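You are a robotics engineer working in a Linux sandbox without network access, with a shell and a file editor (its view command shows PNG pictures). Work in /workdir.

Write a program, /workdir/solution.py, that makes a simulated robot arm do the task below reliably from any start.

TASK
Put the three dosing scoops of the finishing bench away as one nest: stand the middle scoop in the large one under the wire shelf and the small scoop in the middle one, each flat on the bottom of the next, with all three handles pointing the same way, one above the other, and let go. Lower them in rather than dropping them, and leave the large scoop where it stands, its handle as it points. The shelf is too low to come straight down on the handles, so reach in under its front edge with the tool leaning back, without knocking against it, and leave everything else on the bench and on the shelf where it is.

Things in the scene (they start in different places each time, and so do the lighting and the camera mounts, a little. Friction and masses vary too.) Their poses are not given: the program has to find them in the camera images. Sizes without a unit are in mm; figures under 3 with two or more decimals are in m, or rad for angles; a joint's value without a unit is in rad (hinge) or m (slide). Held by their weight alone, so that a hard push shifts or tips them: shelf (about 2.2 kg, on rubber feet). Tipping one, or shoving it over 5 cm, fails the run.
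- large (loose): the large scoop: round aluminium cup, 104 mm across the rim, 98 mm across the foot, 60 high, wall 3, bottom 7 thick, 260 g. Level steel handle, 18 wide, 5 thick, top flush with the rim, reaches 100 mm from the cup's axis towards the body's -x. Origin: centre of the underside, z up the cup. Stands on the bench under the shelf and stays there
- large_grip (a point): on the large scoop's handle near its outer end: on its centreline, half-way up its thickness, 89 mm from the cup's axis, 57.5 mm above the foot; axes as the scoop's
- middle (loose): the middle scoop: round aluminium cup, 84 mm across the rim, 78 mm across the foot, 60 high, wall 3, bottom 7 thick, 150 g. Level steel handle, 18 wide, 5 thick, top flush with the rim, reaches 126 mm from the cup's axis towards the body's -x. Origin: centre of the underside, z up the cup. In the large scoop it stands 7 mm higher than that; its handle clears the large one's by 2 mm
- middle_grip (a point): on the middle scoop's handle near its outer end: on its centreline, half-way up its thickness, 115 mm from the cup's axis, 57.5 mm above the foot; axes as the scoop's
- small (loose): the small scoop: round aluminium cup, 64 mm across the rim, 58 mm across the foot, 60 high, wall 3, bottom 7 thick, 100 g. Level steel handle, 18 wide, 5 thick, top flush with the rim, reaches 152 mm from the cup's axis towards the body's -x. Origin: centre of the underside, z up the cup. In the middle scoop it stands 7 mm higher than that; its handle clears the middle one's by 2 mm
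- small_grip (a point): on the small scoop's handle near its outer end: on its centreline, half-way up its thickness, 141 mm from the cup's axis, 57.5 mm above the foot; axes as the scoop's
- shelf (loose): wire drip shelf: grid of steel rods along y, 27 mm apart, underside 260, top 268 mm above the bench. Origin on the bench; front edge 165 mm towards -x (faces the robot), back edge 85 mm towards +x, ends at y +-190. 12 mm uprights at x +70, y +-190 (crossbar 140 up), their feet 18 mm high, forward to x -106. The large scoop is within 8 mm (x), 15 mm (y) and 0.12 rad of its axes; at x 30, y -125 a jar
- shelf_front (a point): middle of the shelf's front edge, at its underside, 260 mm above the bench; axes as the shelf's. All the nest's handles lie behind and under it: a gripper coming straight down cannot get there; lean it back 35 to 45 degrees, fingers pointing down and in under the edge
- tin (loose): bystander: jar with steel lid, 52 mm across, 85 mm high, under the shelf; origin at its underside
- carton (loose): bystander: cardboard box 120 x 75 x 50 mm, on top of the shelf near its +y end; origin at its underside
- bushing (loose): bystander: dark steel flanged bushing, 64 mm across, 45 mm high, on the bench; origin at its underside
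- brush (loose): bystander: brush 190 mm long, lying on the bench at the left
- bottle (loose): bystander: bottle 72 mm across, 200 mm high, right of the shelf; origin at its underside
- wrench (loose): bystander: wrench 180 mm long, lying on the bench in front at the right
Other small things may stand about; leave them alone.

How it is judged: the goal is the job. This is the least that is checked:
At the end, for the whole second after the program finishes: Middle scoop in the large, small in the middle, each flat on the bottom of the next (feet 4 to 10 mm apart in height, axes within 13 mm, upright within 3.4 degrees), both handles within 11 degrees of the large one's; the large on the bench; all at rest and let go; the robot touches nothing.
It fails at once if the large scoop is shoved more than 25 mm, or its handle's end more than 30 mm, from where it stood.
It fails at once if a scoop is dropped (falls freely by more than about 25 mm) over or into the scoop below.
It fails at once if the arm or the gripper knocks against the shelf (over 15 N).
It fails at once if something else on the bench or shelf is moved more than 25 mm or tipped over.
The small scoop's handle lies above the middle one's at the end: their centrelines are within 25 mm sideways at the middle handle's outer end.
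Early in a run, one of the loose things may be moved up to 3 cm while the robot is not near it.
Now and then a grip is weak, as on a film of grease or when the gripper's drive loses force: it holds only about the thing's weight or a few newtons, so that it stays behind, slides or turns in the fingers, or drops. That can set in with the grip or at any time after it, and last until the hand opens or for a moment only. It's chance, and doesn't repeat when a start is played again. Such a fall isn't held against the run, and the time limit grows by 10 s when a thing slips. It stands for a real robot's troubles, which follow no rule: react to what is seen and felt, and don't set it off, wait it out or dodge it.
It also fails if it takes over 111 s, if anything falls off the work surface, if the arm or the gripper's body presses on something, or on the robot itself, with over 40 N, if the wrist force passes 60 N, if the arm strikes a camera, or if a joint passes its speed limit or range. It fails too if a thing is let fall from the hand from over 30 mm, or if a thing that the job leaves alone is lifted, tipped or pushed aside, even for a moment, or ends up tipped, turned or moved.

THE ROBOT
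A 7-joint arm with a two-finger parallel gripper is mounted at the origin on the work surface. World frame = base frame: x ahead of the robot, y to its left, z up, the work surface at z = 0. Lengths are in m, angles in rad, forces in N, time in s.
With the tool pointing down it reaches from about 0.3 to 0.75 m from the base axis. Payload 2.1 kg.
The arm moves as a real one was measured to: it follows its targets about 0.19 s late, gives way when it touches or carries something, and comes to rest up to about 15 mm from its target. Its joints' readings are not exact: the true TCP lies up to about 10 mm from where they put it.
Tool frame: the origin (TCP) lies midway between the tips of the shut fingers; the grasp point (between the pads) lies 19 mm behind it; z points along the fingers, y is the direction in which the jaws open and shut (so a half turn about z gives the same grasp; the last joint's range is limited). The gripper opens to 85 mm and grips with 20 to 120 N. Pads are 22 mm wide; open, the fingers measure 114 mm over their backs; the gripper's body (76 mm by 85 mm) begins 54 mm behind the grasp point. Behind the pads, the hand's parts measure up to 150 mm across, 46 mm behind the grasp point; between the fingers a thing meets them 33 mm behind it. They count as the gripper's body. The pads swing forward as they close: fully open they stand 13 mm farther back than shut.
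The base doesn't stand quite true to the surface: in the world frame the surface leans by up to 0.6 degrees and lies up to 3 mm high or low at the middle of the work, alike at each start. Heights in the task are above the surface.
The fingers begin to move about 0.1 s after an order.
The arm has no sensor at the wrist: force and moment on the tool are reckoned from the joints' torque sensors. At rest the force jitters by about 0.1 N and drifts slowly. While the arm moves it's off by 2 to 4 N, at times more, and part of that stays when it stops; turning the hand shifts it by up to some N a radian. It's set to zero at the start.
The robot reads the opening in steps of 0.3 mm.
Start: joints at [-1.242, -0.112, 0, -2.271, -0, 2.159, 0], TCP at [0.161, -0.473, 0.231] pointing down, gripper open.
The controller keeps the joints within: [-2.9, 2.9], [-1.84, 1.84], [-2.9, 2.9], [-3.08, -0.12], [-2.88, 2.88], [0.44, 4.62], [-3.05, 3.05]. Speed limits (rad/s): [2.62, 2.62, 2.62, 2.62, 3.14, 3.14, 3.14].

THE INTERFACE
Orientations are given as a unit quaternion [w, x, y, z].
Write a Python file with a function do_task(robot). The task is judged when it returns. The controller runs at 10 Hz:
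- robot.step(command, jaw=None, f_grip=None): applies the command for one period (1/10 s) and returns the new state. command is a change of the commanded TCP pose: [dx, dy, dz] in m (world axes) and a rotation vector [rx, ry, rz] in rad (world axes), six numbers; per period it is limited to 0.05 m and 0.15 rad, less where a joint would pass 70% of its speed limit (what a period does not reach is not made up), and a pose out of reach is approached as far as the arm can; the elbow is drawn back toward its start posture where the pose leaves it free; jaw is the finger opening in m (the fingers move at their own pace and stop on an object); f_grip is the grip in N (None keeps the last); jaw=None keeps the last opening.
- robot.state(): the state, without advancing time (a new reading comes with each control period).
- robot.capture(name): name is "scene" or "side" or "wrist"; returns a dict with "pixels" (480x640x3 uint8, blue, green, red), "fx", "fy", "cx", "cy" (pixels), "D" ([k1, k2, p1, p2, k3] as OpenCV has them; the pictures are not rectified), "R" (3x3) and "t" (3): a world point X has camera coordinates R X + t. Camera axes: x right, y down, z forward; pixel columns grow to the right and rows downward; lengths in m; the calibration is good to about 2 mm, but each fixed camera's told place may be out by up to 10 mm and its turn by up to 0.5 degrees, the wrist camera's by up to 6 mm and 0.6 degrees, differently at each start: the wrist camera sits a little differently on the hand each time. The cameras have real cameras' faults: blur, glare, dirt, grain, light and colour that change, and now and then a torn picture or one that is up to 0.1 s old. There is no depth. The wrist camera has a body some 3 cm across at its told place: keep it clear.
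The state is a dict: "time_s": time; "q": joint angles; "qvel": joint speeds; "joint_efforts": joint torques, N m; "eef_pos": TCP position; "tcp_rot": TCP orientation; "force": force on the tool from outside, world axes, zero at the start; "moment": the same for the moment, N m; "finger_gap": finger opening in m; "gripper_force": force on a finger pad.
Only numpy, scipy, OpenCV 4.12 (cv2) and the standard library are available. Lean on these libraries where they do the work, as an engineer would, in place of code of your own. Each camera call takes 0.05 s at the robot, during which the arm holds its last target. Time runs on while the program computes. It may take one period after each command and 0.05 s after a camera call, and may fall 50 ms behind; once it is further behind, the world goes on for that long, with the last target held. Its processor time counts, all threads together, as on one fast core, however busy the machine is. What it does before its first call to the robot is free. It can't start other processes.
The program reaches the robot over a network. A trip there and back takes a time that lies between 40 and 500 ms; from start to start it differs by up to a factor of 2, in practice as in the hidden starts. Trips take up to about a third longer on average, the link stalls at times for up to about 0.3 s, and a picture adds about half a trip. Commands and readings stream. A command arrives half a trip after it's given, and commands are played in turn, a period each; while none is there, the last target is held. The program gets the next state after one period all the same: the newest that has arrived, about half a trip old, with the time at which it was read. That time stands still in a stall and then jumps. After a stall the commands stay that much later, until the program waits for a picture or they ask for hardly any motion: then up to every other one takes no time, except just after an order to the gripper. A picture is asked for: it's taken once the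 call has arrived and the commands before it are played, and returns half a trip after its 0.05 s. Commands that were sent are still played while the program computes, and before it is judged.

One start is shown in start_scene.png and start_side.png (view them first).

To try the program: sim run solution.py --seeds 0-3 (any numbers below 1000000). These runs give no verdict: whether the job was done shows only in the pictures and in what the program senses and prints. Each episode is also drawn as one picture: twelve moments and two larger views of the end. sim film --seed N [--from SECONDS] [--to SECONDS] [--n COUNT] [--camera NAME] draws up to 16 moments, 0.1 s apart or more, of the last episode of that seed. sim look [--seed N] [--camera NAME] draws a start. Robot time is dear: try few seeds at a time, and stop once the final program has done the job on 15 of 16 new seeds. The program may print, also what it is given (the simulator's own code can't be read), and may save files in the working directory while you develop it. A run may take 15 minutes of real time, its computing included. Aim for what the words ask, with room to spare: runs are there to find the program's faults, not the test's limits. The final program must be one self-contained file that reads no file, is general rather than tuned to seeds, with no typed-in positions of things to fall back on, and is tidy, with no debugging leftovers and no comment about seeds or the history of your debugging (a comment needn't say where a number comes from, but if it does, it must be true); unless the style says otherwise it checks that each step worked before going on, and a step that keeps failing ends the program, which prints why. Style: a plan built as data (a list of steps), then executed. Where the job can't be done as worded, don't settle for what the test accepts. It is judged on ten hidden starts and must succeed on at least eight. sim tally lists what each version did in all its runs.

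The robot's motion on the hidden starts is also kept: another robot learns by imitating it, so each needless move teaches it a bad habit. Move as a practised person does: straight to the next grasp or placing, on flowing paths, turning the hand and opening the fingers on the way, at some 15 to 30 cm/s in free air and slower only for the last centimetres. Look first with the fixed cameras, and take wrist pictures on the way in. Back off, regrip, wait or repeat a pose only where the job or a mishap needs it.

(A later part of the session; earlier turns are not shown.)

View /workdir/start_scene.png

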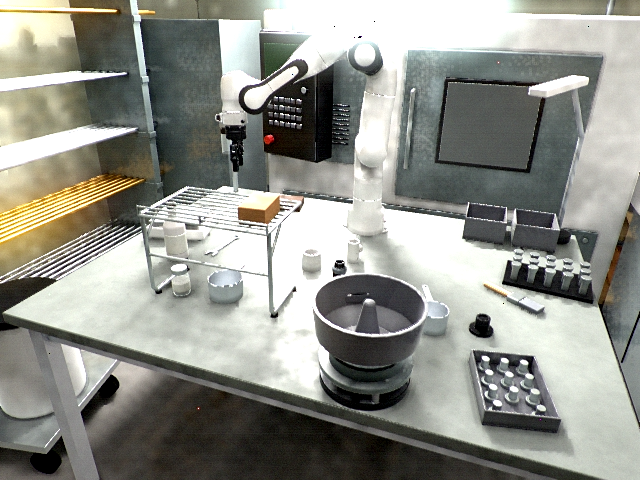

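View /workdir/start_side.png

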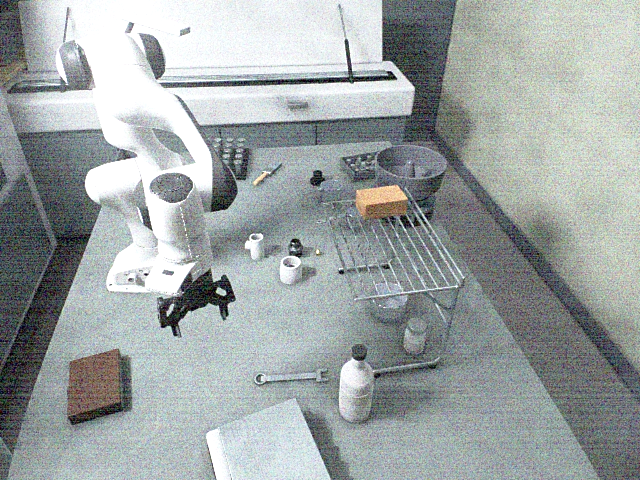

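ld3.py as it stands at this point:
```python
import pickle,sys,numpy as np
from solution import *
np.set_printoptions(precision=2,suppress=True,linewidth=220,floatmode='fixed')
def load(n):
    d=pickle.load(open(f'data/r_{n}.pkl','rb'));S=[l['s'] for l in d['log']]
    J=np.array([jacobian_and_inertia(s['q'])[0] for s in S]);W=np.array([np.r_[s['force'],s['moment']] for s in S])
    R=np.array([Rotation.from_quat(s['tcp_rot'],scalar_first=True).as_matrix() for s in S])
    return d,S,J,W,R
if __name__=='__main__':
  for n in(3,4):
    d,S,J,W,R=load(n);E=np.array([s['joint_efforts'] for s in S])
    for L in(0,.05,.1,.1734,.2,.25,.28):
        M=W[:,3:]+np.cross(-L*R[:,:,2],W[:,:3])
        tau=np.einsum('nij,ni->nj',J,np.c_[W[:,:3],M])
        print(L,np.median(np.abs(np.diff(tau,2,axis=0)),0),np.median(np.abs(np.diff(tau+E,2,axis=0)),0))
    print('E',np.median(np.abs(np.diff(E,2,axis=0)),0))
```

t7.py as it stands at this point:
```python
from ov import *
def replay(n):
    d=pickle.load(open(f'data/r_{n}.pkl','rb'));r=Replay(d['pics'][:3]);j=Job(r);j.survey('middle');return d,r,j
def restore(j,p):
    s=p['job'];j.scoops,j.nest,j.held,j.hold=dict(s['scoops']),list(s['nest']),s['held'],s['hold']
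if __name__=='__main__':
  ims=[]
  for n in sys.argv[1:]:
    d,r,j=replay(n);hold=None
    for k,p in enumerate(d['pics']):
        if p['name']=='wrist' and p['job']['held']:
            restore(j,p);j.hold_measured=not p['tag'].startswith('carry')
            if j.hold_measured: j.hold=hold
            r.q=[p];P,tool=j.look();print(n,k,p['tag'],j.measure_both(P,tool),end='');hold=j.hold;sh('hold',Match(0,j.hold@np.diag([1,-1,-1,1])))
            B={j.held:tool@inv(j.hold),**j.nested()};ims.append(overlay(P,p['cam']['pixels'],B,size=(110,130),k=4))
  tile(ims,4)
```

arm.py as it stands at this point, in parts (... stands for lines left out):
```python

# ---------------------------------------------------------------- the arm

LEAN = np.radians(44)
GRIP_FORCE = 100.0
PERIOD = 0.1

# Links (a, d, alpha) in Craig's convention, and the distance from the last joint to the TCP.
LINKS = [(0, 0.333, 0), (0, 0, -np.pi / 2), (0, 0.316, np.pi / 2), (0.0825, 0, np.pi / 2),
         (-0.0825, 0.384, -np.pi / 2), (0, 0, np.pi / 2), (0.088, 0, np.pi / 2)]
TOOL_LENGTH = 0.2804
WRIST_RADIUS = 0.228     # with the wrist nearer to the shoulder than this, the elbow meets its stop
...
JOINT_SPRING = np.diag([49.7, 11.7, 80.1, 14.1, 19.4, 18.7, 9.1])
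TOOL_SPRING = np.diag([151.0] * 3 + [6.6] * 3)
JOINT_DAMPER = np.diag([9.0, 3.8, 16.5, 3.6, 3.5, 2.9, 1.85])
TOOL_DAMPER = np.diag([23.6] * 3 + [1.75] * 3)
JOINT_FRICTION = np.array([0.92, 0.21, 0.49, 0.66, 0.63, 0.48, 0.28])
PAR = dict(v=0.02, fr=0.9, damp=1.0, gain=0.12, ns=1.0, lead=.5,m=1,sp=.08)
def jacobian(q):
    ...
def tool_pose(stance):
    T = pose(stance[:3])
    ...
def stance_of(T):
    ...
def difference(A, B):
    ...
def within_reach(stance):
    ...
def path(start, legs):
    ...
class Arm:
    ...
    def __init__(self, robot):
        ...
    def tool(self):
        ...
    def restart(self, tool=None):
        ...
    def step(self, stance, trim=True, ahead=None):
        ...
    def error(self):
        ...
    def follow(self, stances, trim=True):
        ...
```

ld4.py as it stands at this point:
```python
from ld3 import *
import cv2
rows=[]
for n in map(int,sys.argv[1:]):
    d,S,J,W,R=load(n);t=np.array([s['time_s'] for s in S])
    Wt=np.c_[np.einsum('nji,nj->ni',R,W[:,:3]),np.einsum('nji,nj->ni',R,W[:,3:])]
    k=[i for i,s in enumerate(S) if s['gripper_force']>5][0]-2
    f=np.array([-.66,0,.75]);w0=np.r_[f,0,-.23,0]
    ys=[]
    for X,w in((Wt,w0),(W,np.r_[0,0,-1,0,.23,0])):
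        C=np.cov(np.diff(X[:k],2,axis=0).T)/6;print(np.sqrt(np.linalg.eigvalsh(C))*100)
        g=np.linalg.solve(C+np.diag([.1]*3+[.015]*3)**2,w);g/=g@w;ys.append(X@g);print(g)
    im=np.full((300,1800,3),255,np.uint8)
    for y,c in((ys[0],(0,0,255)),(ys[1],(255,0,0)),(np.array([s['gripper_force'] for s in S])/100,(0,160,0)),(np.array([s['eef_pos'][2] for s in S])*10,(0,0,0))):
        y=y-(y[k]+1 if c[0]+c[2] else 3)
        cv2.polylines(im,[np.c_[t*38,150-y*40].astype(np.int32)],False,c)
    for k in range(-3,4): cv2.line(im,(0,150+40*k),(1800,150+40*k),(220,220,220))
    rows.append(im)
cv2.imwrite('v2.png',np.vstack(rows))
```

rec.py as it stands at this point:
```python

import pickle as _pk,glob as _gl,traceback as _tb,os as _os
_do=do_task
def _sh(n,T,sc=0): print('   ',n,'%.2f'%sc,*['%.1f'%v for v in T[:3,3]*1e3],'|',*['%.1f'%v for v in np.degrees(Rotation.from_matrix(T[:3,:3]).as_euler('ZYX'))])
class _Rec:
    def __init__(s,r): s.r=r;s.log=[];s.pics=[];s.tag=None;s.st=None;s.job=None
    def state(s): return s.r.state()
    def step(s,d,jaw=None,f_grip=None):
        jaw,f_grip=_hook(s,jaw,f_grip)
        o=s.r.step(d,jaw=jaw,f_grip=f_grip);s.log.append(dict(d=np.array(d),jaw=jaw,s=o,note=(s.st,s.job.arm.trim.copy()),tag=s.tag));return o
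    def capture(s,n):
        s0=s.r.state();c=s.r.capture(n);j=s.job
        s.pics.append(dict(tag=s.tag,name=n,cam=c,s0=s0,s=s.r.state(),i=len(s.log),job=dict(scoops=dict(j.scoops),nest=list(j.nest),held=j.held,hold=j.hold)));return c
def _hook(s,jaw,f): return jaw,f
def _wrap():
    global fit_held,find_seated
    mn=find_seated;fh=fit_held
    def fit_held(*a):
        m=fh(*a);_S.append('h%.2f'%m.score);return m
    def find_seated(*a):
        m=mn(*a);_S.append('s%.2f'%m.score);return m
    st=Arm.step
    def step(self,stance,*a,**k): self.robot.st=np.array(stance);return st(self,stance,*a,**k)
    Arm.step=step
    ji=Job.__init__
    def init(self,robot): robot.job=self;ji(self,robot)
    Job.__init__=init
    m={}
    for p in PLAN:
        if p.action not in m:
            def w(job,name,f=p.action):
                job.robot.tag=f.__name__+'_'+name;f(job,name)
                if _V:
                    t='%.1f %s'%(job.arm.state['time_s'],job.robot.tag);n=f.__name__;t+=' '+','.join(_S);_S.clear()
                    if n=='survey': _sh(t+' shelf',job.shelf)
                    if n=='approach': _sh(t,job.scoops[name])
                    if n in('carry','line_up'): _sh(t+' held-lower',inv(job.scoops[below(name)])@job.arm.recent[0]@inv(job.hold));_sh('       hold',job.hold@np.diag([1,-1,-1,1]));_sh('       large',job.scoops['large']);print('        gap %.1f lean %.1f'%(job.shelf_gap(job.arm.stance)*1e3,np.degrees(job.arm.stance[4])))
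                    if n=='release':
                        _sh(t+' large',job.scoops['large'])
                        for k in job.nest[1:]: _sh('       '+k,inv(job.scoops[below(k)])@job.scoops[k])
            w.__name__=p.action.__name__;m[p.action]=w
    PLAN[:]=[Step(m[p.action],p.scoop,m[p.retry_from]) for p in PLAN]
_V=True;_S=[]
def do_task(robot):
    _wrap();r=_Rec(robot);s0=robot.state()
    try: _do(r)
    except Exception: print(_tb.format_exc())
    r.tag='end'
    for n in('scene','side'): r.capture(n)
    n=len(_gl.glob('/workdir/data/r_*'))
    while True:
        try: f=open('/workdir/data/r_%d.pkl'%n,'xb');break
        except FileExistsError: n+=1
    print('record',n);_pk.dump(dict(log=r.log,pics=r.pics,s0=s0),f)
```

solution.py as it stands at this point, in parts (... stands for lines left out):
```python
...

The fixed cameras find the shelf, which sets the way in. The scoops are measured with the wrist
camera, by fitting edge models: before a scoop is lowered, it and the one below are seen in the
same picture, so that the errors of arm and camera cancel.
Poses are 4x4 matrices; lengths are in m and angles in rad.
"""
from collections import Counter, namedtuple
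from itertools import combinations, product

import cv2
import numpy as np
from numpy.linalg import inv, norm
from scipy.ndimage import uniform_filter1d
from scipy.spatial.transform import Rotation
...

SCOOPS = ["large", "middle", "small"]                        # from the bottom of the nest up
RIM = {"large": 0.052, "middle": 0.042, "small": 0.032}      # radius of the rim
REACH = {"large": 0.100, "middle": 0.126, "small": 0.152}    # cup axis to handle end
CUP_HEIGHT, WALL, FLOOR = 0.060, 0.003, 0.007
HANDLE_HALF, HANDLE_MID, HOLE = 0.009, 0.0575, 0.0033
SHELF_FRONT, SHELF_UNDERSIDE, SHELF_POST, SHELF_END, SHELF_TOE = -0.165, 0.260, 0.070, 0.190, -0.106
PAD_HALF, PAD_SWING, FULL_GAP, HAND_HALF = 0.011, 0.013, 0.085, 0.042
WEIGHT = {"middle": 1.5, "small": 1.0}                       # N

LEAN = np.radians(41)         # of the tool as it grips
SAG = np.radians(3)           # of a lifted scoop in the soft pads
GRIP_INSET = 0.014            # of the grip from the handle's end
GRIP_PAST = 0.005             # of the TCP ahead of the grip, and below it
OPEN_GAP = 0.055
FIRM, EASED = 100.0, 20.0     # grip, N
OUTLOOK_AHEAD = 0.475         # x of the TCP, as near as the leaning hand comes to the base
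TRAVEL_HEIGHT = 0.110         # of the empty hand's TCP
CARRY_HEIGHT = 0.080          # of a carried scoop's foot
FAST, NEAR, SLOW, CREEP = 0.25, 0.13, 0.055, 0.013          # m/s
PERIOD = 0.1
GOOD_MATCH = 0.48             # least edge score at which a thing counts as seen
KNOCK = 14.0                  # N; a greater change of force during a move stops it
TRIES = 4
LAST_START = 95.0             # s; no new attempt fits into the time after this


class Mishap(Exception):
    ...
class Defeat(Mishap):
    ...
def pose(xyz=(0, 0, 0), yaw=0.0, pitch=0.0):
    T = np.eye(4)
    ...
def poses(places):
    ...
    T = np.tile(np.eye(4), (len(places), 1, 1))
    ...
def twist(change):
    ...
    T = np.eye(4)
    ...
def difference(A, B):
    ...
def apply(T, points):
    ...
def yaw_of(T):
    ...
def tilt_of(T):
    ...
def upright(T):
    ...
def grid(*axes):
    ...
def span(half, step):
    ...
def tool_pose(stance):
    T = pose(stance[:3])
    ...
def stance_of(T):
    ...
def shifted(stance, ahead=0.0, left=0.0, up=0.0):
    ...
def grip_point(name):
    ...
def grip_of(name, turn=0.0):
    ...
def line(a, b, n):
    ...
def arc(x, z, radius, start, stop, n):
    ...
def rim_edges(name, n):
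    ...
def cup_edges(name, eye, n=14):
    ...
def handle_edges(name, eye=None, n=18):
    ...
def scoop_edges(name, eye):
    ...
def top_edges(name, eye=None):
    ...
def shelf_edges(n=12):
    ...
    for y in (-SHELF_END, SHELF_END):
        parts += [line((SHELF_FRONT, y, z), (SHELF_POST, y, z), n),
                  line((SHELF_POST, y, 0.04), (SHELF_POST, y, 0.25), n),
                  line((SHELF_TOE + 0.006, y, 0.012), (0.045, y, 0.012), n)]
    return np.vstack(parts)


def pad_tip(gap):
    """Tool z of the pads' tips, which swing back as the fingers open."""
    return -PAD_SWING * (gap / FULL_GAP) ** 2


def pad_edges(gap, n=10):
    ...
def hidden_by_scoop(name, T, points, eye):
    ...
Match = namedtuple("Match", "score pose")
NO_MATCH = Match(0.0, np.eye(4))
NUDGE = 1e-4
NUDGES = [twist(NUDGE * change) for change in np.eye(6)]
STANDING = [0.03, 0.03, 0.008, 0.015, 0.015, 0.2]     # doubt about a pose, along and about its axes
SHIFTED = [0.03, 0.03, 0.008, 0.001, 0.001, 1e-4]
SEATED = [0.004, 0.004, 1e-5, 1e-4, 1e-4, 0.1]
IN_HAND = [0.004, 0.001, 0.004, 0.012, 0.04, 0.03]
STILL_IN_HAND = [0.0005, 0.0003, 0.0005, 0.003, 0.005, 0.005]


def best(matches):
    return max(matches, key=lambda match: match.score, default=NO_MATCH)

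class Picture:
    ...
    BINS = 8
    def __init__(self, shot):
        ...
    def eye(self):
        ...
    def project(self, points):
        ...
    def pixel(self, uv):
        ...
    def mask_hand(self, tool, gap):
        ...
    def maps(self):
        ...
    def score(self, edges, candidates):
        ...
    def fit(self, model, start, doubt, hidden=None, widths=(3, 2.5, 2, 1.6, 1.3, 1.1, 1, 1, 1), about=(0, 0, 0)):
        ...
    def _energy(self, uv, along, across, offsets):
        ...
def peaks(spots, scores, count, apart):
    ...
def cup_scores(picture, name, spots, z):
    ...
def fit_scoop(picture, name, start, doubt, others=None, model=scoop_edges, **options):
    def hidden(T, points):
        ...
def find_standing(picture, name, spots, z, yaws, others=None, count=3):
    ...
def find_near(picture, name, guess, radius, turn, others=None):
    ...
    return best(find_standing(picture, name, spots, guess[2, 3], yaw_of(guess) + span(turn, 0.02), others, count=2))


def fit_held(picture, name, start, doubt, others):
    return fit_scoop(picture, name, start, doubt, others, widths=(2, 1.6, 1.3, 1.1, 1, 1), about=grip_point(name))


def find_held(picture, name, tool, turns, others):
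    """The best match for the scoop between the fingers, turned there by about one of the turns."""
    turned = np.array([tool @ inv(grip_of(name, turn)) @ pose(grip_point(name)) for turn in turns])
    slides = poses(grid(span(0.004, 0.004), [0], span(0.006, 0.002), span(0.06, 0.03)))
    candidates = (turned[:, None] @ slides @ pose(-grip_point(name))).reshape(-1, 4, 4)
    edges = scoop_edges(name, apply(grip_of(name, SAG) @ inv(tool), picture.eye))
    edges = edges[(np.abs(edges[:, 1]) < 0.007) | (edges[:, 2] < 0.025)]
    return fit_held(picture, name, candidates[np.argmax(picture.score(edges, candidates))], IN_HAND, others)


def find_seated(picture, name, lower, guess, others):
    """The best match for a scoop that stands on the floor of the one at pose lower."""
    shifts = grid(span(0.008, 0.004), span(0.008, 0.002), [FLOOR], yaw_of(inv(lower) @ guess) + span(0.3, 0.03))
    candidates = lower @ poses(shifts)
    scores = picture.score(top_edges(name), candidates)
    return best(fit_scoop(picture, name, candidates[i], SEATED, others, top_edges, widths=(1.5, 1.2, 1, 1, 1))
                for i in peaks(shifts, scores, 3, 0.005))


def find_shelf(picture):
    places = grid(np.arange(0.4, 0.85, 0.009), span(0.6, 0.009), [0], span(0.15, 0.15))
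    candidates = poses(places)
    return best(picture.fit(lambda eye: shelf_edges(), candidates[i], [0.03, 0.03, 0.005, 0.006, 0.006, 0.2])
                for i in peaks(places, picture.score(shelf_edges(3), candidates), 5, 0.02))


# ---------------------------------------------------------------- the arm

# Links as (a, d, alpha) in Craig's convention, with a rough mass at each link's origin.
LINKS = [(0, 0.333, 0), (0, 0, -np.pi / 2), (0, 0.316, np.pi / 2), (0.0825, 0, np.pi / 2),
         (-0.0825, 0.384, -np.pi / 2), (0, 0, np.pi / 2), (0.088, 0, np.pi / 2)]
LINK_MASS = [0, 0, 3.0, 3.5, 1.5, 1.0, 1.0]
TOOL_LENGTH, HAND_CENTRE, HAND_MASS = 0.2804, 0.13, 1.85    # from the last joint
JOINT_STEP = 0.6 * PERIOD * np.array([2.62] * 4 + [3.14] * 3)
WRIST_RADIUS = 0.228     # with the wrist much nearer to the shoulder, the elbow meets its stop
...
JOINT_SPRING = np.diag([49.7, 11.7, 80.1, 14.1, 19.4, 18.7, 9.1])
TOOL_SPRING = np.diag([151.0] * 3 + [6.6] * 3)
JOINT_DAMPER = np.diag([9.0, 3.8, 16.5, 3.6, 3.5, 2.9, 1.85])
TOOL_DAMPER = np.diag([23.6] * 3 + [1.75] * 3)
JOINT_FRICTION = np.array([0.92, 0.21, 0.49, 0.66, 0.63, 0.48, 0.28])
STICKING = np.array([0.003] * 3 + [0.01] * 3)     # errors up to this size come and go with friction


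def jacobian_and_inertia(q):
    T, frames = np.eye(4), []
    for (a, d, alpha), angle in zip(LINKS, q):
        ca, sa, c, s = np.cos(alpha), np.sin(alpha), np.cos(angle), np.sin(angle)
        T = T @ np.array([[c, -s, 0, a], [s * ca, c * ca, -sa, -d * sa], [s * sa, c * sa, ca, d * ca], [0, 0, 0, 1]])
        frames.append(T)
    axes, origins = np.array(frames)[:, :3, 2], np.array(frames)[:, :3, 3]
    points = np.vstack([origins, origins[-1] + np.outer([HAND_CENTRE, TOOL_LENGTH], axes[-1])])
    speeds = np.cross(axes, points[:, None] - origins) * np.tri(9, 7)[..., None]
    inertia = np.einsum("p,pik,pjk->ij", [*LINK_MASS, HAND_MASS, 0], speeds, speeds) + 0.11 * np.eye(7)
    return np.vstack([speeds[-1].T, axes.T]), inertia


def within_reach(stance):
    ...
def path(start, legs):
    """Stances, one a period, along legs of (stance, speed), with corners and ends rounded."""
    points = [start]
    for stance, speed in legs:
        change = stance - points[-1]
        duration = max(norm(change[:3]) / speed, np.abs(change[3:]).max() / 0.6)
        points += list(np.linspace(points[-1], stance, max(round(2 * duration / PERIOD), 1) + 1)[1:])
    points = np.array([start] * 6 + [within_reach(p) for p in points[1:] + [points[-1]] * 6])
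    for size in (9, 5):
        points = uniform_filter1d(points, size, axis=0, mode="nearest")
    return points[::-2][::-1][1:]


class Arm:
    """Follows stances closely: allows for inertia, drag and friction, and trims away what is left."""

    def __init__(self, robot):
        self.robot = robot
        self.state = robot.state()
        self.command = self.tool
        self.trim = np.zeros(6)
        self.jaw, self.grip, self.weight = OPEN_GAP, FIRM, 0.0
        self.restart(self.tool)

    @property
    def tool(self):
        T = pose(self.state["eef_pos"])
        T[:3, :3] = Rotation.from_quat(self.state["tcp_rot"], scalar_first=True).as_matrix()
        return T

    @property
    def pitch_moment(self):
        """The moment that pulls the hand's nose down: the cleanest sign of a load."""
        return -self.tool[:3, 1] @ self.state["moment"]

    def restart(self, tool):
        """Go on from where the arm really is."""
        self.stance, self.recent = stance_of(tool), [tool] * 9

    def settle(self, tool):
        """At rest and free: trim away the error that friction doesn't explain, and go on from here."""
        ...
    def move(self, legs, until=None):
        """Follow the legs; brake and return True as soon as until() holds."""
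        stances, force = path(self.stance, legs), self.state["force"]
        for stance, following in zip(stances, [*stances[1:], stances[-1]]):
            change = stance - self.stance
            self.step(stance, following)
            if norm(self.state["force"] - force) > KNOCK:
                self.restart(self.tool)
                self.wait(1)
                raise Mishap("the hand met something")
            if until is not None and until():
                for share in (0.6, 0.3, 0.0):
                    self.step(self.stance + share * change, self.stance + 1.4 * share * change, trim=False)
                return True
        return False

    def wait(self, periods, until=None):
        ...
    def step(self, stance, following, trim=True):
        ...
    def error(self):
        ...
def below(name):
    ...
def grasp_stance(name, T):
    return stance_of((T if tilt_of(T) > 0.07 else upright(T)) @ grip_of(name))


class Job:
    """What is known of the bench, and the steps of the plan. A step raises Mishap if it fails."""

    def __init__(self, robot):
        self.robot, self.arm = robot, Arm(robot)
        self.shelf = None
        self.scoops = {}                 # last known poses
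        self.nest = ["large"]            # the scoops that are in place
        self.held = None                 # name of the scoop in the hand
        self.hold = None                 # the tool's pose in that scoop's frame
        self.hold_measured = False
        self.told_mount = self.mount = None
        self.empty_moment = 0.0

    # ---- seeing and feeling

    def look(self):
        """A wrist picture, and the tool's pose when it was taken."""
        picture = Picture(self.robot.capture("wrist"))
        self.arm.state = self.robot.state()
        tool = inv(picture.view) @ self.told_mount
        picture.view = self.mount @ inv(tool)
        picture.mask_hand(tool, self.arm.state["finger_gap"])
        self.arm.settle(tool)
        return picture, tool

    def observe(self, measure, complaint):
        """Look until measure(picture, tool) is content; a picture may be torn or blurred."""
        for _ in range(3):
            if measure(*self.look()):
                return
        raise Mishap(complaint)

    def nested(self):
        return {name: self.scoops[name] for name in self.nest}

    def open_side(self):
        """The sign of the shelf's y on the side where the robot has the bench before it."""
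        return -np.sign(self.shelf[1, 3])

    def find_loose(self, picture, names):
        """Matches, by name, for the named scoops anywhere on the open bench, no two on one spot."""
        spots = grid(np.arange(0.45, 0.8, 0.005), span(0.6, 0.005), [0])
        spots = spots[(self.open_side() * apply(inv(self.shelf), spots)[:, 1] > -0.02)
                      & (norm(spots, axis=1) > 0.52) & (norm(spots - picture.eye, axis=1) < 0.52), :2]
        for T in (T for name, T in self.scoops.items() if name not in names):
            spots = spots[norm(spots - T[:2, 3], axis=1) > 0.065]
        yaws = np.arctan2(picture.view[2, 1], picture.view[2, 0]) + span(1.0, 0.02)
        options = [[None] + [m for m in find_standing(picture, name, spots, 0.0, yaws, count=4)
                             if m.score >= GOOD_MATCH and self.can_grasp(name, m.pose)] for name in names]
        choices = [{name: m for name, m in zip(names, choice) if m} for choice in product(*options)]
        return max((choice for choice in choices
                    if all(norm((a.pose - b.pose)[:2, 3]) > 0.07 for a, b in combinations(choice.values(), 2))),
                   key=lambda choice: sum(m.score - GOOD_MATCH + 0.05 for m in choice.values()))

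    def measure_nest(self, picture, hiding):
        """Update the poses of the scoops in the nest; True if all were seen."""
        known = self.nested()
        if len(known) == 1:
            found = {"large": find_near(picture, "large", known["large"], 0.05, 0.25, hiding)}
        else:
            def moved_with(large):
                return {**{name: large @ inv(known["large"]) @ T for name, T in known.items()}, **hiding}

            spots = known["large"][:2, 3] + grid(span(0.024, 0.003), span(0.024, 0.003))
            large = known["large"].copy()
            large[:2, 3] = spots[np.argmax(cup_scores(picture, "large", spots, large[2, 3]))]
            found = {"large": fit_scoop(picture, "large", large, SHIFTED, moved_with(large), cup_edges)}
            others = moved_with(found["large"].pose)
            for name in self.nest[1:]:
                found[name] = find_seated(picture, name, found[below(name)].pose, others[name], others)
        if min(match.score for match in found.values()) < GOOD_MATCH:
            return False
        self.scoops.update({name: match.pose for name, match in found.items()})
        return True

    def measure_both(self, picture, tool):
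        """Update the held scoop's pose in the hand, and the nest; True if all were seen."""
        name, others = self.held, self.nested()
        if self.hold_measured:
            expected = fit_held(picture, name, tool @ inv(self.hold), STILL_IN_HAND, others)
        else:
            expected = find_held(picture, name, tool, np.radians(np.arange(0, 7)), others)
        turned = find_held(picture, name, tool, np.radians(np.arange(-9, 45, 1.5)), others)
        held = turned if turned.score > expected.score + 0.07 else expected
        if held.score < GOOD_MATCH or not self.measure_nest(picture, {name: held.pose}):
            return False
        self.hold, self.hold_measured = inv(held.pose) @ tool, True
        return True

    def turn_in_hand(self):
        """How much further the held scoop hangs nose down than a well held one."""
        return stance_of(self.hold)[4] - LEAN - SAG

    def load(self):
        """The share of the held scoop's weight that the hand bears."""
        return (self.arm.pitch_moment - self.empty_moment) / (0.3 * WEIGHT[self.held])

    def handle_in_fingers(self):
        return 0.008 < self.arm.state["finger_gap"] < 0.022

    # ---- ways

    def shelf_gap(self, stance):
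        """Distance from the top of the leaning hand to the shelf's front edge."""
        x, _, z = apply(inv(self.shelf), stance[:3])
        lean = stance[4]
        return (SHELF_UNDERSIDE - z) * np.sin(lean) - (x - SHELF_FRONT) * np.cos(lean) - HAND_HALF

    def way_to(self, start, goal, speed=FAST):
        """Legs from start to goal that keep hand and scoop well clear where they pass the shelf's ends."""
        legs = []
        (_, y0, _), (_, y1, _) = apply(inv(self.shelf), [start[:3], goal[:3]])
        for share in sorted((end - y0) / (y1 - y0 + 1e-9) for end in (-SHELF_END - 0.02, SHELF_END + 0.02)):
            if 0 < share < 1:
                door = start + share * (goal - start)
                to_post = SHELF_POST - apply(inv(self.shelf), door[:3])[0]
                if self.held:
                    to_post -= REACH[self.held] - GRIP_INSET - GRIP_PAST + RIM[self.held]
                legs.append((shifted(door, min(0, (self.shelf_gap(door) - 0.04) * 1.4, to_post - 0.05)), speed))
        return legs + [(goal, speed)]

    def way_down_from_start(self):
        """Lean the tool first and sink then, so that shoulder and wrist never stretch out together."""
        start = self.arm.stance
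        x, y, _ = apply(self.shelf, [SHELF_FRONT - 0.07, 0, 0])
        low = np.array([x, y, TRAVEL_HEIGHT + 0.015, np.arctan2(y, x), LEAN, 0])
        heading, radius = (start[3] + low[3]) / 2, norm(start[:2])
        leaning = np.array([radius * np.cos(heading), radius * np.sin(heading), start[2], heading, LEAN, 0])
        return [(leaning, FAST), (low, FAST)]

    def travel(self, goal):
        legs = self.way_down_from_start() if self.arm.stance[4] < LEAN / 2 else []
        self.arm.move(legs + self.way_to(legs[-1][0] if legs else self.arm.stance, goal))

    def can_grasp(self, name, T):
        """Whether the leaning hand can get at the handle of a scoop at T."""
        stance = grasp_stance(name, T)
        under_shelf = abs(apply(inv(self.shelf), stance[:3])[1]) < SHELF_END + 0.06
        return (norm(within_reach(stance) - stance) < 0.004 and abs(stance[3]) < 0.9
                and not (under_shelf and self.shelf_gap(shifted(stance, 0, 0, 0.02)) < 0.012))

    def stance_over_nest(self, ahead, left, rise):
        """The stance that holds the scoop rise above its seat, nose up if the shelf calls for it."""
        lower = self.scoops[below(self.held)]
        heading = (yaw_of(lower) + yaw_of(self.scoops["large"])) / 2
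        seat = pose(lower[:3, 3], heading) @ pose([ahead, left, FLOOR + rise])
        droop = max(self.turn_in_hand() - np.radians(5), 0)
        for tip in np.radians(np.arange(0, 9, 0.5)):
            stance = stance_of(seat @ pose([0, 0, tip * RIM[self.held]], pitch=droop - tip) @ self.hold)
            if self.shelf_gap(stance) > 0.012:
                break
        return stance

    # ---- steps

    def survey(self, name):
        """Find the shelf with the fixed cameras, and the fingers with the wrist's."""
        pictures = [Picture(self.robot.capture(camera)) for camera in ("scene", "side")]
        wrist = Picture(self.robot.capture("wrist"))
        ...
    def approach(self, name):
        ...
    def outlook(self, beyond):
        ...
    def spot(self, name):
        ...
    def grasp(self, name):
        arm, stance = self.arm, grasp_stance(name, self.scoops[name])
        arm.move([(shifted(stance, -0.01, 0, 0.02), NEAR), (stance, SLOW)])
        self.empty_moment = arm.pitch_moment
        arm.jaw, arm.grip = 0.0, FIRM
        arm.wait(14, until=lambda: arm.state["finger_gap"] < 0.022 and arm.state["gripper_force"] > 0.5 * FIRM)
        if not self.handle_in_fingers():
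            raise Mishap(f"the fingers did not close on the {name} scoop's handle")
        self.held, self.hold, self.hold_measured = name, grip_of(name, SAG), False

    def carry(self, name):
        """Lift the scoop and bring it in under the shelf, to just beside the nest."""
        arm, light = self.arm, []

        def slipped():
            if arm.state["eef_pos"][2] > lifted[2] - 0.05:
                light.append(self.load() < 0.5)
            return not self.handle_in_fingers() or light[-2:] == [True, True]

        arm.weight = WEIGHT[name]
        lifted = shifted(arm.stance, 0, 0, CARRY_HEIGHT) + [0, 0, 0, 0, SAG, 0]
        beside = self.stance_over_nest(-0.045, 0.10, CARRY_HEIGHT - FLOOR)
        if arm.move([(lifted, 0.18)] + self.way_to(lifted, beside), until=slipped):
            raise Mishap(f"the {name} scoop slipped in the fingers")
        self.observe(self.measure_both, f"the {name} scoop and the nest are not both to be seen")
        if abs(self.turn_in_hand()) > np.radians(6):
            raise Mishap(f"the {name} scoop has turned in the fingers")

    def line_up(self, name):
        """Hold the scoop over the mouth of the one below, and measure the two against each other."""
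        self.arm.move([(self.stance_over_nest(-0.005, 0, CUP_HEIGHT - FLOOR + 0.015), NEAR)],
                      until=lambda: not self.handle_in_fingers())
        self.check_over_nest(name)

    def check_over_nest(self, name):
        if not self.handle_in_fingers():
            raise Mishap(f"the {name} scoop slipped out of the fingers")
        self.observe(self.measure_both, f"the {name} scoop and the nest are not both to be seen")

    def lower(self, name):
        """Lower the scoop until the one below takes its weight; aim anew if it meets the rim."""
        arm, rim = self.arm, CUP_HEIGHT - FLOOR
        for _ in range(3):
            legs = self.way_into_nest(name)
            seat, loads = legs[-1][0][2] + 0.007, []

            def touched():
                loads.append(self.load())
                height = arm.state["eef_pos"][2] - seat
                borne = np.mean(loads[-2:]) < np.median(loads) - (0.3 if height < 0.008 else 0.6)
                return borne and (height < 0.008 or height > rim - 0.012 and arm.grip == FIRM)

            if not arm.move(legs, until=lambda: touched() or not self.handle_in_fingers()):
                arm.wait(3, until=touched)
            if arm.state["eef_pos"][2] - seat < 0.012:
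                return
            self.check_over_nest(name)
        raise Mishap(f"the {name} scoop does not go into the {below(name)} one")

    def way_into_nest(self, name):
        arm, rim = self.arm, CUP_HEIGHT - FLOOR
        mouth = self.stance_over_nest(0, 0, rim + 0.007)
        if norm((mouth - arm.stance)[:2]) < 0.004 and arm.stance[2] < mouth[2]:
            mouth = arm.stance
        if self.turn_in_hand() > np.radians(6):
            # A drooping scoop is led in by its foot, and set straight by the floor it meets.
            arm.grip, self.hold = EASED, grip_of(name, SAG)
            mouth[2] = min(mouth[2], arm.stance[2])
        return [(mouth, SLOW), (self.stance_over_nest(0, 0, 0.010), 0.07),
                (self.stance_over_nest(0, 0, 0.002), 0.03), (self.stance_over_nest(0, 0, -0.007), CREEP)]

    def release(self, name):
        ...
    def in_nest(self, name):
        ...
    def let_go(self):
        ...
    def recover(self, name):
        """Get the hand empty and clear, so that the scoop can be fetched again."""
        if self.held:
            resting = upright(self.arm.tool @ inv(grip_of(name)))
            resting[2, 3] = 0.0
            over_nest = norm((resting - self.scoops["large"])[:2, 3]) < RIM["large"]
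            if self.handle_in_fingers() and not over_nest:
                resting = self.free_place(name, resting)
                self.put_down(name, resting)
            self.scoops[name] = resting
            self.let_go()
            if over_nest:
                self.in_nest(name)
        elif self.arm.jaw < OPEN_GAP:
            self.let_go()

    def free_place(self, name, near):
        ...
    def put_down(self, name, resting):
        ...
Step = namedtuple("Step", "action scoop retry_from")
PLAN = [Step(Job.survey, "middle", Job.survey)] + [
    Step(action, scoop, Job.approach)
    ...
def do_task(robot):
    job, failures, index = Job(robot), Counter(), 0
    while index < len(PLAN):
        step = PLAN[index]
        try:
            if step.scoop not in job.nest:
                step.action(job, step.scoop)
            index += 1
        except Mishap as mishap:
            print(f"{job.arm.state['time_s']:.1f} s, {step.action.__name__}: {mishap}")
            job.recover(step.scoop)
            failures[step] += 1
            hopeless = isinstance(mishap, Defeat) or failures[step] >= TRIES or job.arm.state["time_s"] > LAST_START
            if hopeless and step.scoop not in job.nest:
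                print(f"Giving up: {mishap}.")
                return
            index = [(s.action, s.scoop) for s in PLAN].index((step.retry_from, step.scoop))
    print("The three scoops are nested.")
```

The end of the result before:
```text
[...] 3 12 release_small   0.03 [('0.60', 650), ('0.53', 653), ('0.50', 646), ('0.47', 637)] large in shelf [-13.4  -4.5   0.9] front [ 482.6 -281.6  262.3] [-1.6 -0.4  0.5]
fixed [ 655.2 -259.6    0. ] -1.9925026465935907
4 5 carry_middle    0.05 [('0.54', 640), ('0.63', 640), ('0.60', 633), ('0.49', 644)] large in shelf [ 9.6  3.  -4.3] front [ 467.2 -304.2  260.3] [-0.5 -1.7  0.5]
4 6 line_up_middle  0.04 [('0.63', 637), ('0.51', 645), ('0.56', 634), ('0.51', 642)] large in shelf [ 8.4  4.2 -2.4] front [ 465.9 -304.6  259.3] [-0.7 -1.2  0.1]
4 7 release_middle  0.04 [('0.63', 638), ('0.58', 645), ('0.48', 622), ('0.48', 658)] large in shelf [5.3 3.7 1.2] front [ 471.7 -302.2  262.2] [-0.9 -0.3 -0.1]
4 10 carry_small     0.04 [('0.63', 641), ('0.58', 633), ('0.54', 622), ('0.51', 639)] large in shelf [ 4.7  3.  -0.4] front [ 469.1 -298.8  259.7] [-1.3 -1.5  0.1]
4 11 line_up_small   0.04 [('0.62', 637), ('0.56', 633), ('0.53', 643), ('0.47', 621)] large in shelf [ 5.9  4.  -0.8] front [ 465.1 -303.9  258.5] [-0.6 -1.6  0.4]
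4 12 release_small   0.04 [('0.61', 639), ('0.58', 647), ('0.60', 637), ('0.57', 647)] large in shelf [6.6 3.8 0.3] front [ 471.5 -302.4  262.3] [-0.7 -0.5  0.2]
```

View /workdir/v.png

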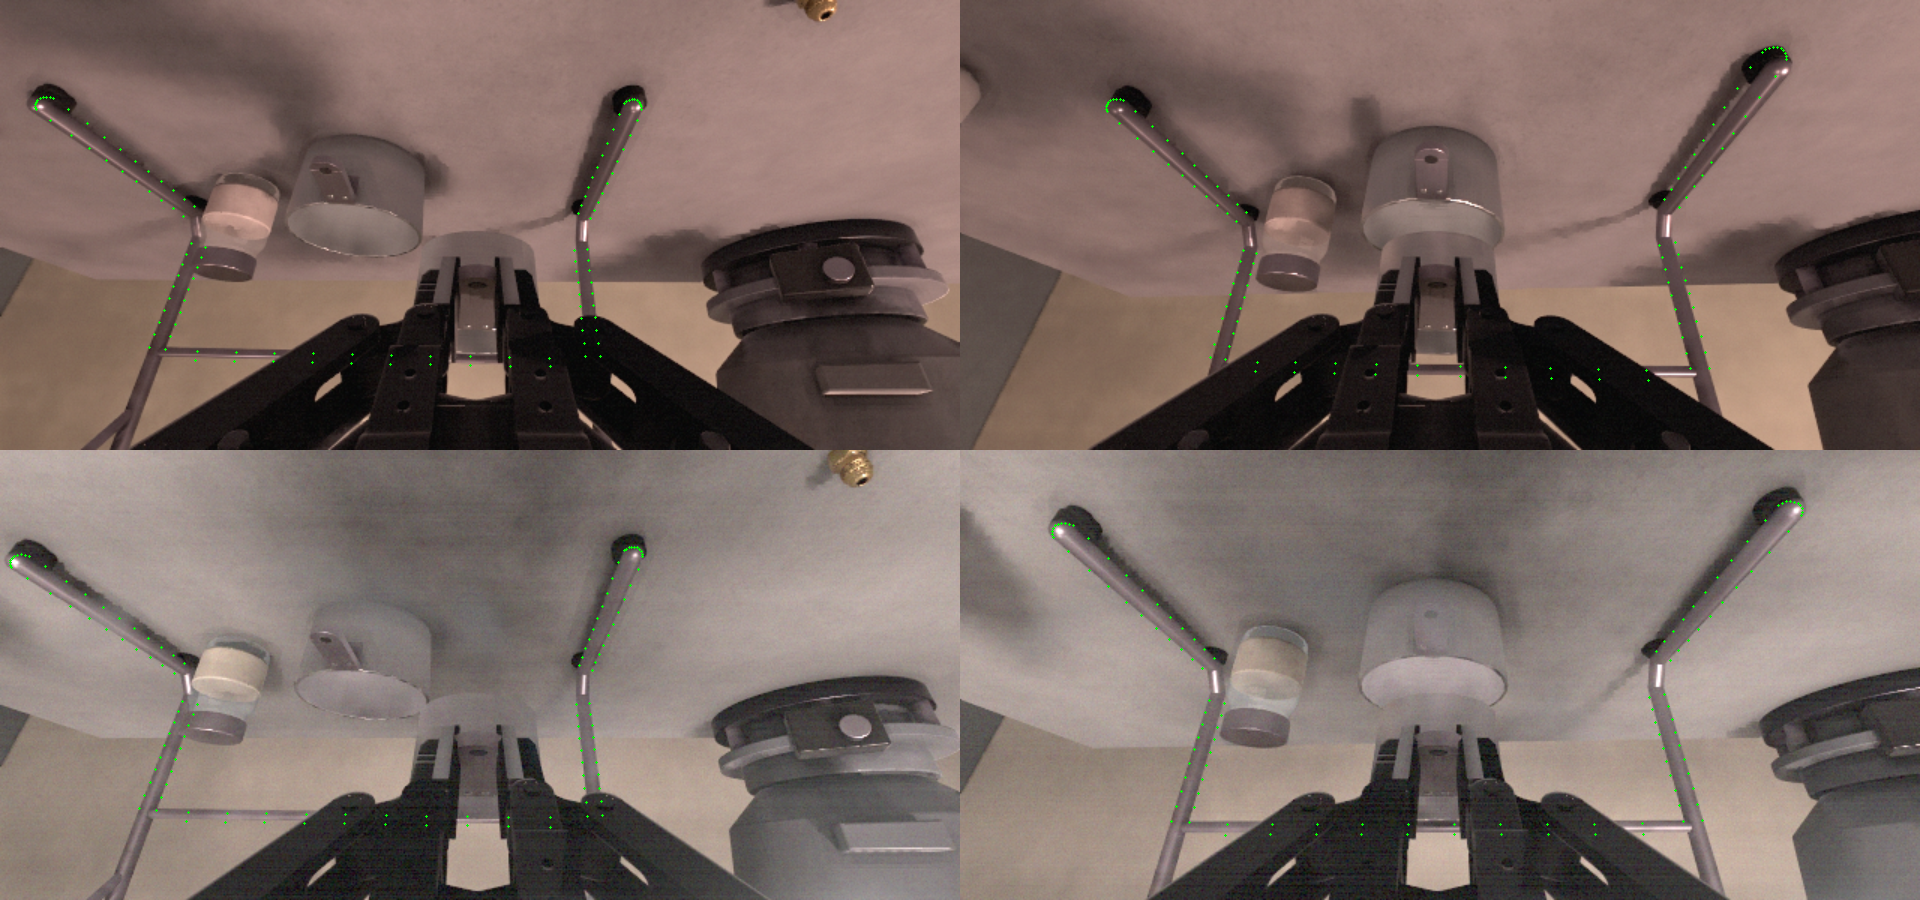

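```bash
cd /workdir && cat > ed1.py <<'E'
s=open('solution.py').read()
def rep(a,b):
    global s
    assert s.count(a)==1,(s.count(a),a);s=s.replace(a,b)
def between(a,b,new):
    global s
    i=s.index(a);j=s.index(b,i);s=s[:i]+new+s[j:]
rep("from itertools import","from contextlib import suppress\nfrom itertools import")
rep("""PAD_HALF, PAD_SWING, FULL_GAP, HAND_HALF = 0.011, 0.013, 0.085, 0.042
""","""SHELF_ROD, SHELF_TUBE = 0.004, 0.006                         # radii
PAD_HALF, PAD_SWING, FULL_GAP = 0.011, 0.013, 0.085
HAND_BOXES = np.array([[(-0.040, -0.075, -0.180), (0.040, 0.075, -0.060)],     # tool frame: the gripper's body,
                       [(-0.050, -0.050, -0.350), (0.050, 0.050, -0.180)],     # the wrist
                       [(0.000, 0.000, -0.210), (0.077, 0.080, -0.180)]])      # and the lug on its last link
""")
rep("LEAN = np.radians(41) ","LEAN = np.radians(44) ")
rep("SAG = np.radians(3) ","SAG = np.radians(2) ")
rep("PERIOD = 0.1\n","SHELF_MARGIN = 0.011          # kept between hand and shelf\nPERIOD = 0.1\n")
rep("OUTLOOK_AHEAD = 0.475 ","OUTLOOK_AHEAD = 0.480 ")
rep('''def pad_tip(gap):''','''def tube_edges(a, b, radius, eye, n):
    """The two outlines of a tube from a to b."""
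    axis = line(a, b, n)
    side = np.cross(axis[0, 3:], eye - a)
    side = np.r_[radius * side / norm(side), 0, 0, 0]
    return np.vstack([axis + side, axis - side])


def stand_edges(eye, n=10):
    """Outlines of the shelf's crossbar, uprights, feet and round toes, as seen from close by."""
    parts = [tube_edges((SHELF_POST, -0.17, 0.14), (SHELF_POST, 0.17, 0.14), 0.003, eye, n)]
    a = np.linspace(-1.2, 1.2, n)[:, None]
    for y in (-SHELF_END, SHELF_END):
        toe = np.array([SHELF_TOE + SHELF_TUBE, y, 0.012])
        u = np.cross([1, 0, 0], eye - toe)
        v = np.cross(u, eye - toe)
        u, v = u / norm(u), v / norm(v)
        parts += [tube_edges(toe, (0.05, y, toe[2]), SHELF_TUBE, eye, n),
                  tube_edges((SHELF_POST, y, 0.03), (SHELF_POST, y, 0.14), SHELF_TUBE, eye, n),
                  np.c_[toe + SHELF_TUBE * (np.cos(a) * v + np.sin(a) * u), np.cos(a) * u - np.sin(a) * v]]
    return np.vstack(parts)


def pad_tip(gap):''')
rep("IN_HAND = [0.004, 0.001, 0.004, 0.012, 0.04, 0.03]","IN_HAND = [0.0008, 0.0007, 0.002, 0.008, 0.02, 0.03]")
between("def find_held(","def find_seated",'''def find_held(picture, name, guess, turns, slides, others):
    """The best match for the scoop between the fingers, turned and slid there from the guess."""
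    turned = np.array([guess @ pose(grip_point(name), pitch=turn) for turn in turns])
    moves = poses(grid(slides, [0], span(0.0045, 0.0015), span(0.06, 0.03)))
    candidates = (turned[:, None] @ moves @ pose(-grip_point(name))).reshape(-1, 4, 4)
    edges = scoop_edges(name, apply(inv(guess), picture.eye))
    edges = edges[(np.abs(edges[:, 1]) < 0.007) | (edges[:, 2] < 0.025)]
    return fit_held(picture, name, candidates[np.argmax(picture.score(edges, candidates))], IN_HAND, others)


''')
rep('''# ---------------------------------------------------------------- the arm
''','''def find_stand(picture, guess):
    """The best match for the shelf, from the parts of it that the wrist camera sees."""
    shifts = grid(span(0.032, 0.004), span(0.028, 0.004), [0], span(0.06, 0.02))
    candidates = guess @ poses(shifts)
    scores = picture.score(stand_edges(apply(inv(guess), picture.eye), 4), candidates)
    return best(picture.fit(stand_edges, candidates[i], [0.01, 0.01, 0.003, 0.004, 0.002, 0.05],
                            widths=(3, 2, 1.5, 1.2, 1, 1)) for i in peaks(shifts, scores, 4, 0.007))


# ---------------------------------------------------------------- the arm
''')
rep('''

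def jacobian_and_inertia''','''
# Force and moment on the leaning tool, in its own axes, from a weight of 1 N at a held scoop's cup.
UNIT_LOAD = np.array([-np.sin(LEAN), 0, np.cos(LEAN), 0, -0.23, 0])
JITTER = np.array([0.1] * 3 + [0.015] * 3)


def jacobian_and_inertia''')
rep('''        self.restart(self.tool)

    @property
    def tool''','''        self.empty_wrenches, self.scale, self.zero = [], np.zeros(6), 0.0
        self.restart(self.tool)

    @property
    def tool''')
between("    @property\n    def pitch_moment","    def restart",'''    @property
    def wrench(self):
        return (np.array([self.state["force"], self.state["moment"]]) @ self.tool[:3, :3]).ravel()

    @property
    def load(self):
        """The weight that the hand bears, N."""
        return self.scale @ self.wrench - self.zero

    def tare(self):
        """Force and moment are noisy, but in step: weigh with the mix of them that was quietest so far."""
        noise = np.cov(np.diff(self.empty_wrenches, 2, axis=0).T) / 6 + np.diag(JITTER ** 2)
        self.scale = np.linalg.solve(noise, UNIT_LOAD)
        self.scale /= self.scale @ UNIT_LOAD
        self.zero = np.median(self.empty_wrenches[-5:] @ self.scale)

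''')
rep('''        if trim:
''','''        if self.state["finger_gap"] > 0.9 * OPEN_GAP:
            self.empty_wrenches.append(self.wrench)
        if trim:
''')
rep("        self.empty_moment = 0.0\n","        self.loads = []                  # felt since the scoop left the bench\n")
between("        name, others = self.held, self.nested()\n        if self.hold_measured","    def turn_in_hand",'''        name, others, guess = self.held, self.nested(), tool @ inv(self.hold)
        if self.hold_measured:
            expected = fit_held(picture, name, guess, STILL_IN_HAND, others)
        else:
            expected = find_held(picture, name, guess, np.radians(span(3, 1)), [0], others)
        turned = find_held(picture, name, guess, np.radians(np.arange(-9, 45, 1.5)) - self.turn_in_hand(),
                           span(0.004, 0.004), others)
        held = turned if turned.score > expected.score + 0.07 else expected
        if held.score < GOOD_MATCH or not self.measure_nest(picture, {name: held.pose}):
            return False
        self.hold, self.hold_measured = inv(held.pose) @ tool, True
        self.measure_shelf(picture)
        return True

    def measure_shelf(self, picture):
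        """Update the shelf's pose. If it isn't seen, take it to stand as near as it may."""
        large = self.scoops["large"]
        guess = large @ pose(yaw=yaw_of(self.shelf) - yaw_of(large))
        stand = find_stand(picture, guess)
        self.shelf = stand.pose if stand.score >= GOOD_MATCH else guess @ pose([-0.008, 0, 0])

''')
between("    def load(self):","    def handle_in","")
between("    # ---- ways","    def way_down_from_start",'''    def slipping(self):
        """Whether the grip has lost the handle, its force or, for some time now, the scoop's weight."""
        state = self.arm.state
        if state["eef_pos"][2] > CUP_HEIGHT + 0.025:
            self.loads.append(self.arm.load)
        light = len(self.loads) >= 5 and np.mean(self.loads[-5:]) < 0.4 * WEIGHT[self.held]
        return light or not self.handle_in_fingers() or state["gripper_force"] < 0.2 * FIRM

    # ---- ways

    def shelf_gap(self, stance):
        """Distance between the hand and the shelf's rods, as if these had no ends."""
        T = inv(self.shelf) @ tool_pose(stance)
        rods = grid(SHELF_FRONT + 0.027 * np.arange(6), T[1, 3] + span(0.15, 0.01), [SHELF_UNDERSIDE + SHELF_ROD])
        rods = apply(inv(T), rods)[:, None]
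        return norm(rods - np.clip(rods, HAND_BOXES[:, 0], HAND_BOXES[:, 1]), axis=2).min() - SHELF_ROD

    def way_to(self, start, goal, speed=FAST):
        """Legs from start to goal that keep hand and scoop well clear where they pass the shelf's ends."""
        legs = []
        (_, y0, _), (_, y1, _) = apply(inv(self.shelf), [start[:3], goal[:3]])
        for share in sorted((end - y0) / (y1 - y0 + 1e-9) for end in (-SHELF_END - 0.02, SHELF_END + 0.02)):
            if 0 < share < 1:
                door = start + share * (goal - start)
                nose = REACH[self.held] - GRIP_INSET - GRIP_PAST + RIM[self.held] if self.held else 0.0
                while self.shelf_gap(door) < 0.035 or apply(inv(self.shelf), door[:3])[0] + nose > SHELF_POST - 0.05:
                    door = shifted(door, -0.005)
                legs.append((door, speed))
        return legs + [(goal, speed)]

''')
rep("self.shelf_gap(shifted(stance, 0, 0, 0.02)) < 0.012))","self.shelf_gap(shifted(stance, 0, 0, 0.02)) < 0.004))")
between("        for tip in np.radians(np.arange(0, 9","    # ---- steps",'''        for tip in np.radians(np.arange(0, 9, 0.5)):
            stance = stance_of(seat @ pose([0, 0, tip * RIM[self.held]], pitch=droop - tip) @ self.hold)
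            way_down = [shifted(stance, up=-sink) for sink in np.linspace(0, max(rise, 0), 8)]
            if min(map(self.shelf_gap, way_down)) > SHELF_MARGIN:
                break
        return stance

''')
rep("        self.empty_moment = arm.pitch_moment\n","        arm.tare()\n")
rep("        arm.jaw, arm.grip = 0.0, FIRM\n","        arm.jaw, arm.grip = 0.0, FIRM\n")
between("        if not self.handle_in_fingers():\n            raise Mishap(f\"the fingers did not","        self.observe(self.measure_both",'''        if not self.handle_in_fingers() or arm.state["gripper_force"] < 0.5 * FIRM:
            raise Mishap(f"the fingers did not close firmly on the {name} scoop's handle")
        ahead, _, up = apply(pose(yaw=-stance[3]), arm.tool[:3, 3] - stance[:3])
        self.held, self.hold, self.hold_measured = name, pose([ahead, 0, up]) @ grip_of(name, SAG), False
        self.loads = []

    def carry(self, name):
        """Lift the scoop and bring it in under the shelf, to just beside the nest."""
        arm = self.arm
        arm.weight = WEIGHT[name]
        lifted = shifted(arm.stance, 0, 0, CARRY_HEIGHT) + [0, 0, 0, 0, SAG, 0]
        beside = self.stance_over_nest(-0.045, 0.10, CARRY_HEIGHT - FLOOR)
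        if arm.move([(lifted, 0.18)] + self.way_to(lifted, beside), until=self.slipping):
            raise Mishap(f"the {name} scoop slipped in the fingers")
''')
rep('''CUP_HEIGHT - FLOOR + 0.015), NEAR)],
                      until=lambda: not self.handle_in_fingers())''','''CUP_HEIGHT - FLOOR + 0.015), NEAR)], until=self.slipping)''')
rep("                loads.append(self.load())","                loads.append(arm.load)")
rep("(0.3 if height < 0.008 else 0.6)","(0.5 if height < 0.008 else 1.0)")
rep("legs[-1][0][2] + 0.007, []","legs[-1][0][2] + OVERSHOOT, []")
rep("""        return [(mouth, SLOW), (self.stance_over_nest(0, 0, 0.010), 0.07),
                (self.stance_over_nest(0, 0, 0.002), 0.03), (self.stance_over_nest(0, 0, -0.007), CREEP)]""",
"""        return [(mouth, SLOW)] + [(self.stance_over_nest(0, 0, rise), speed)
                                  for rise, speed in ((0.014, 0.07), (0.003, 0.03), (-OVERSHOOT, CREEP))]""")
rep("SHELF_MARGIN = 0.011 ","OVERSHOOT = 0.010             # how far below its seat a lowered scoop is aimed, to feel the floor\nSHELF_MARGIN = 0.011 ")
rep("                self.put_down(name, resting)\n","                with suppress(Mishap):\n                    self.put_down(name, resting)\n")
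rep("            job.recover(step.scoop)\n","            with suppress(Mishap):\n                job.recover(step.scoop)\n")
open('solution.py','w').write(s)
E
python3 ed1.py && sed -i "s/print('        gap %.1f/_sh('       large in shelf',inv(job.shelf)@job.scoops['large']);print('        gap %.1f/; s/note=(s.st,s.job.arm.trim.copy()),/note=(s.st,s.job.arm.trim.copy()),scale=(s.job.arm.scale,s.job.arm.zero),/; s/held=j.held,hold=j.hold/held=j.held,hold=j.hold,shelf=j.shelf,hm=j.hold_measured/" rec.py
cat > pl.py <<'E'
from ld3 import *
import cv2
rows=[]
for n in map(int,sys.argv[1:]):
    d,S,J,W,R=load(n);t=np.array([s['time_s'] for s in S]);k=1750/t[-1]
    Wt=np.c_[np.einsum('nji,nj->ni',R,W[:,:3]),np.einsum('nji,nj->ni',R,W[:,3:])]
    L=np.array([l['scale'][0]@w-l['scale'][1] for l,w in zip(d['log'],Wt)])
    im=np.full((260,1800,3),255,np.uint8)
    for q in range(-3,4): cv2.line(im,(0,130+40*q),(1800,130+40*q),(220,220,220))
    for q in range(0,int(t[-1]),2): cv2.putText(im,str(q),(int(q*k),255),0,.4,(0,0,0))
    for y,c in((L-1,(0,0,255)),(np.array([s['gripper_force'] for s in S])/100-3,(0,160,0)),(np.array([s['eef_pos'][2] for s in S])*20-4,(0,0,0)),(W[:,0]/5+2.5,(255,100,0)),(W[:,2]/5+2,(255,0,255))):
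        cv2.polylines(im,[np.c_[t*k,130-y*40].astype(np.int32)],False,c)
    for p in d['pics']: cv2.circle(im,(int(p['s']['time_s']*k),8),3,(0,0,0),-1)
    cv2.putText(im,'r%d'%n,(5,40),0,.7,(0,0,0));rows.append(im)
cv2.imwrite('v2.png',np.vstack(rows))
E
python3 t7.py 3 4 | tail -9; cat solution.py rec.py > dev.py; sim run dev.py --seeds 6-8
```

```text
seed 6: stopped at 0.00 s: the program stopped with an error, or used up its computing time (0.0 s)
  peaks (forces smoothed over 0.04 s; joint_speed as a share of its limit): {'wrist_N': 0.0, 'joint_speed': 0.0}
  printed:
    Traceback (most recent call last):
      File "/workdir/dev.py", line 823, in <module>
        PLAN = [Step(Job.survey, "middle", Job.survey)] + [
                     ^^^
    NameError: name 'Job' is not defined
seed 7: stopped at 0.00 s: the program stopped with an error, or used up its computing time (0.0 s)
  peaks (forces smoothed over 0.04 s; joint_speed as a share of its limit): {'wrist_N': 0.0, 'joint_speed': 0.0}
  printed:
    Traceback (most recent call last):
      File "/workdir/dev.py", line 823, in <module>
        PLAN = [Step(Job.survey, "middle", Job.survey)] + [
                     ^^^
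    NameError: name 'Job' is not defined
seed 8: stopped at 0.00 s: the program stopped with an error, or used up its computing time (0.0 s)
  peaks (forces smoothed over 0.04 s; joint_speed as a share of its limit): {'wrist_N': 0.0, 'joint_speed': 0.0}
  printed:
    Traceback (most recent call last):
      File "/workdir/dev.py", line 823, in <module>
        PLAN = [Step(Job.survey, "middle", Job.survey)] + [
                     ^^^
    NameError: name 'Job' is not defined
3 run
Traceback (most recent call last):
  File "/workdir/t7.py", line 1, in <module>
    from ov import *
  File "/workdir/ov.py", line 1, in <module>
    from tv2 import *
  File "/workdir/tv2.py", line 2, in <module>
    from solution import *
  File "/workdir/solution.py", line 823, in <module>
    PLAN = [Step(Job.survey, "middle", Job.survey)] + [
                 ^^^
NameError: name 'Job' is not defined
```

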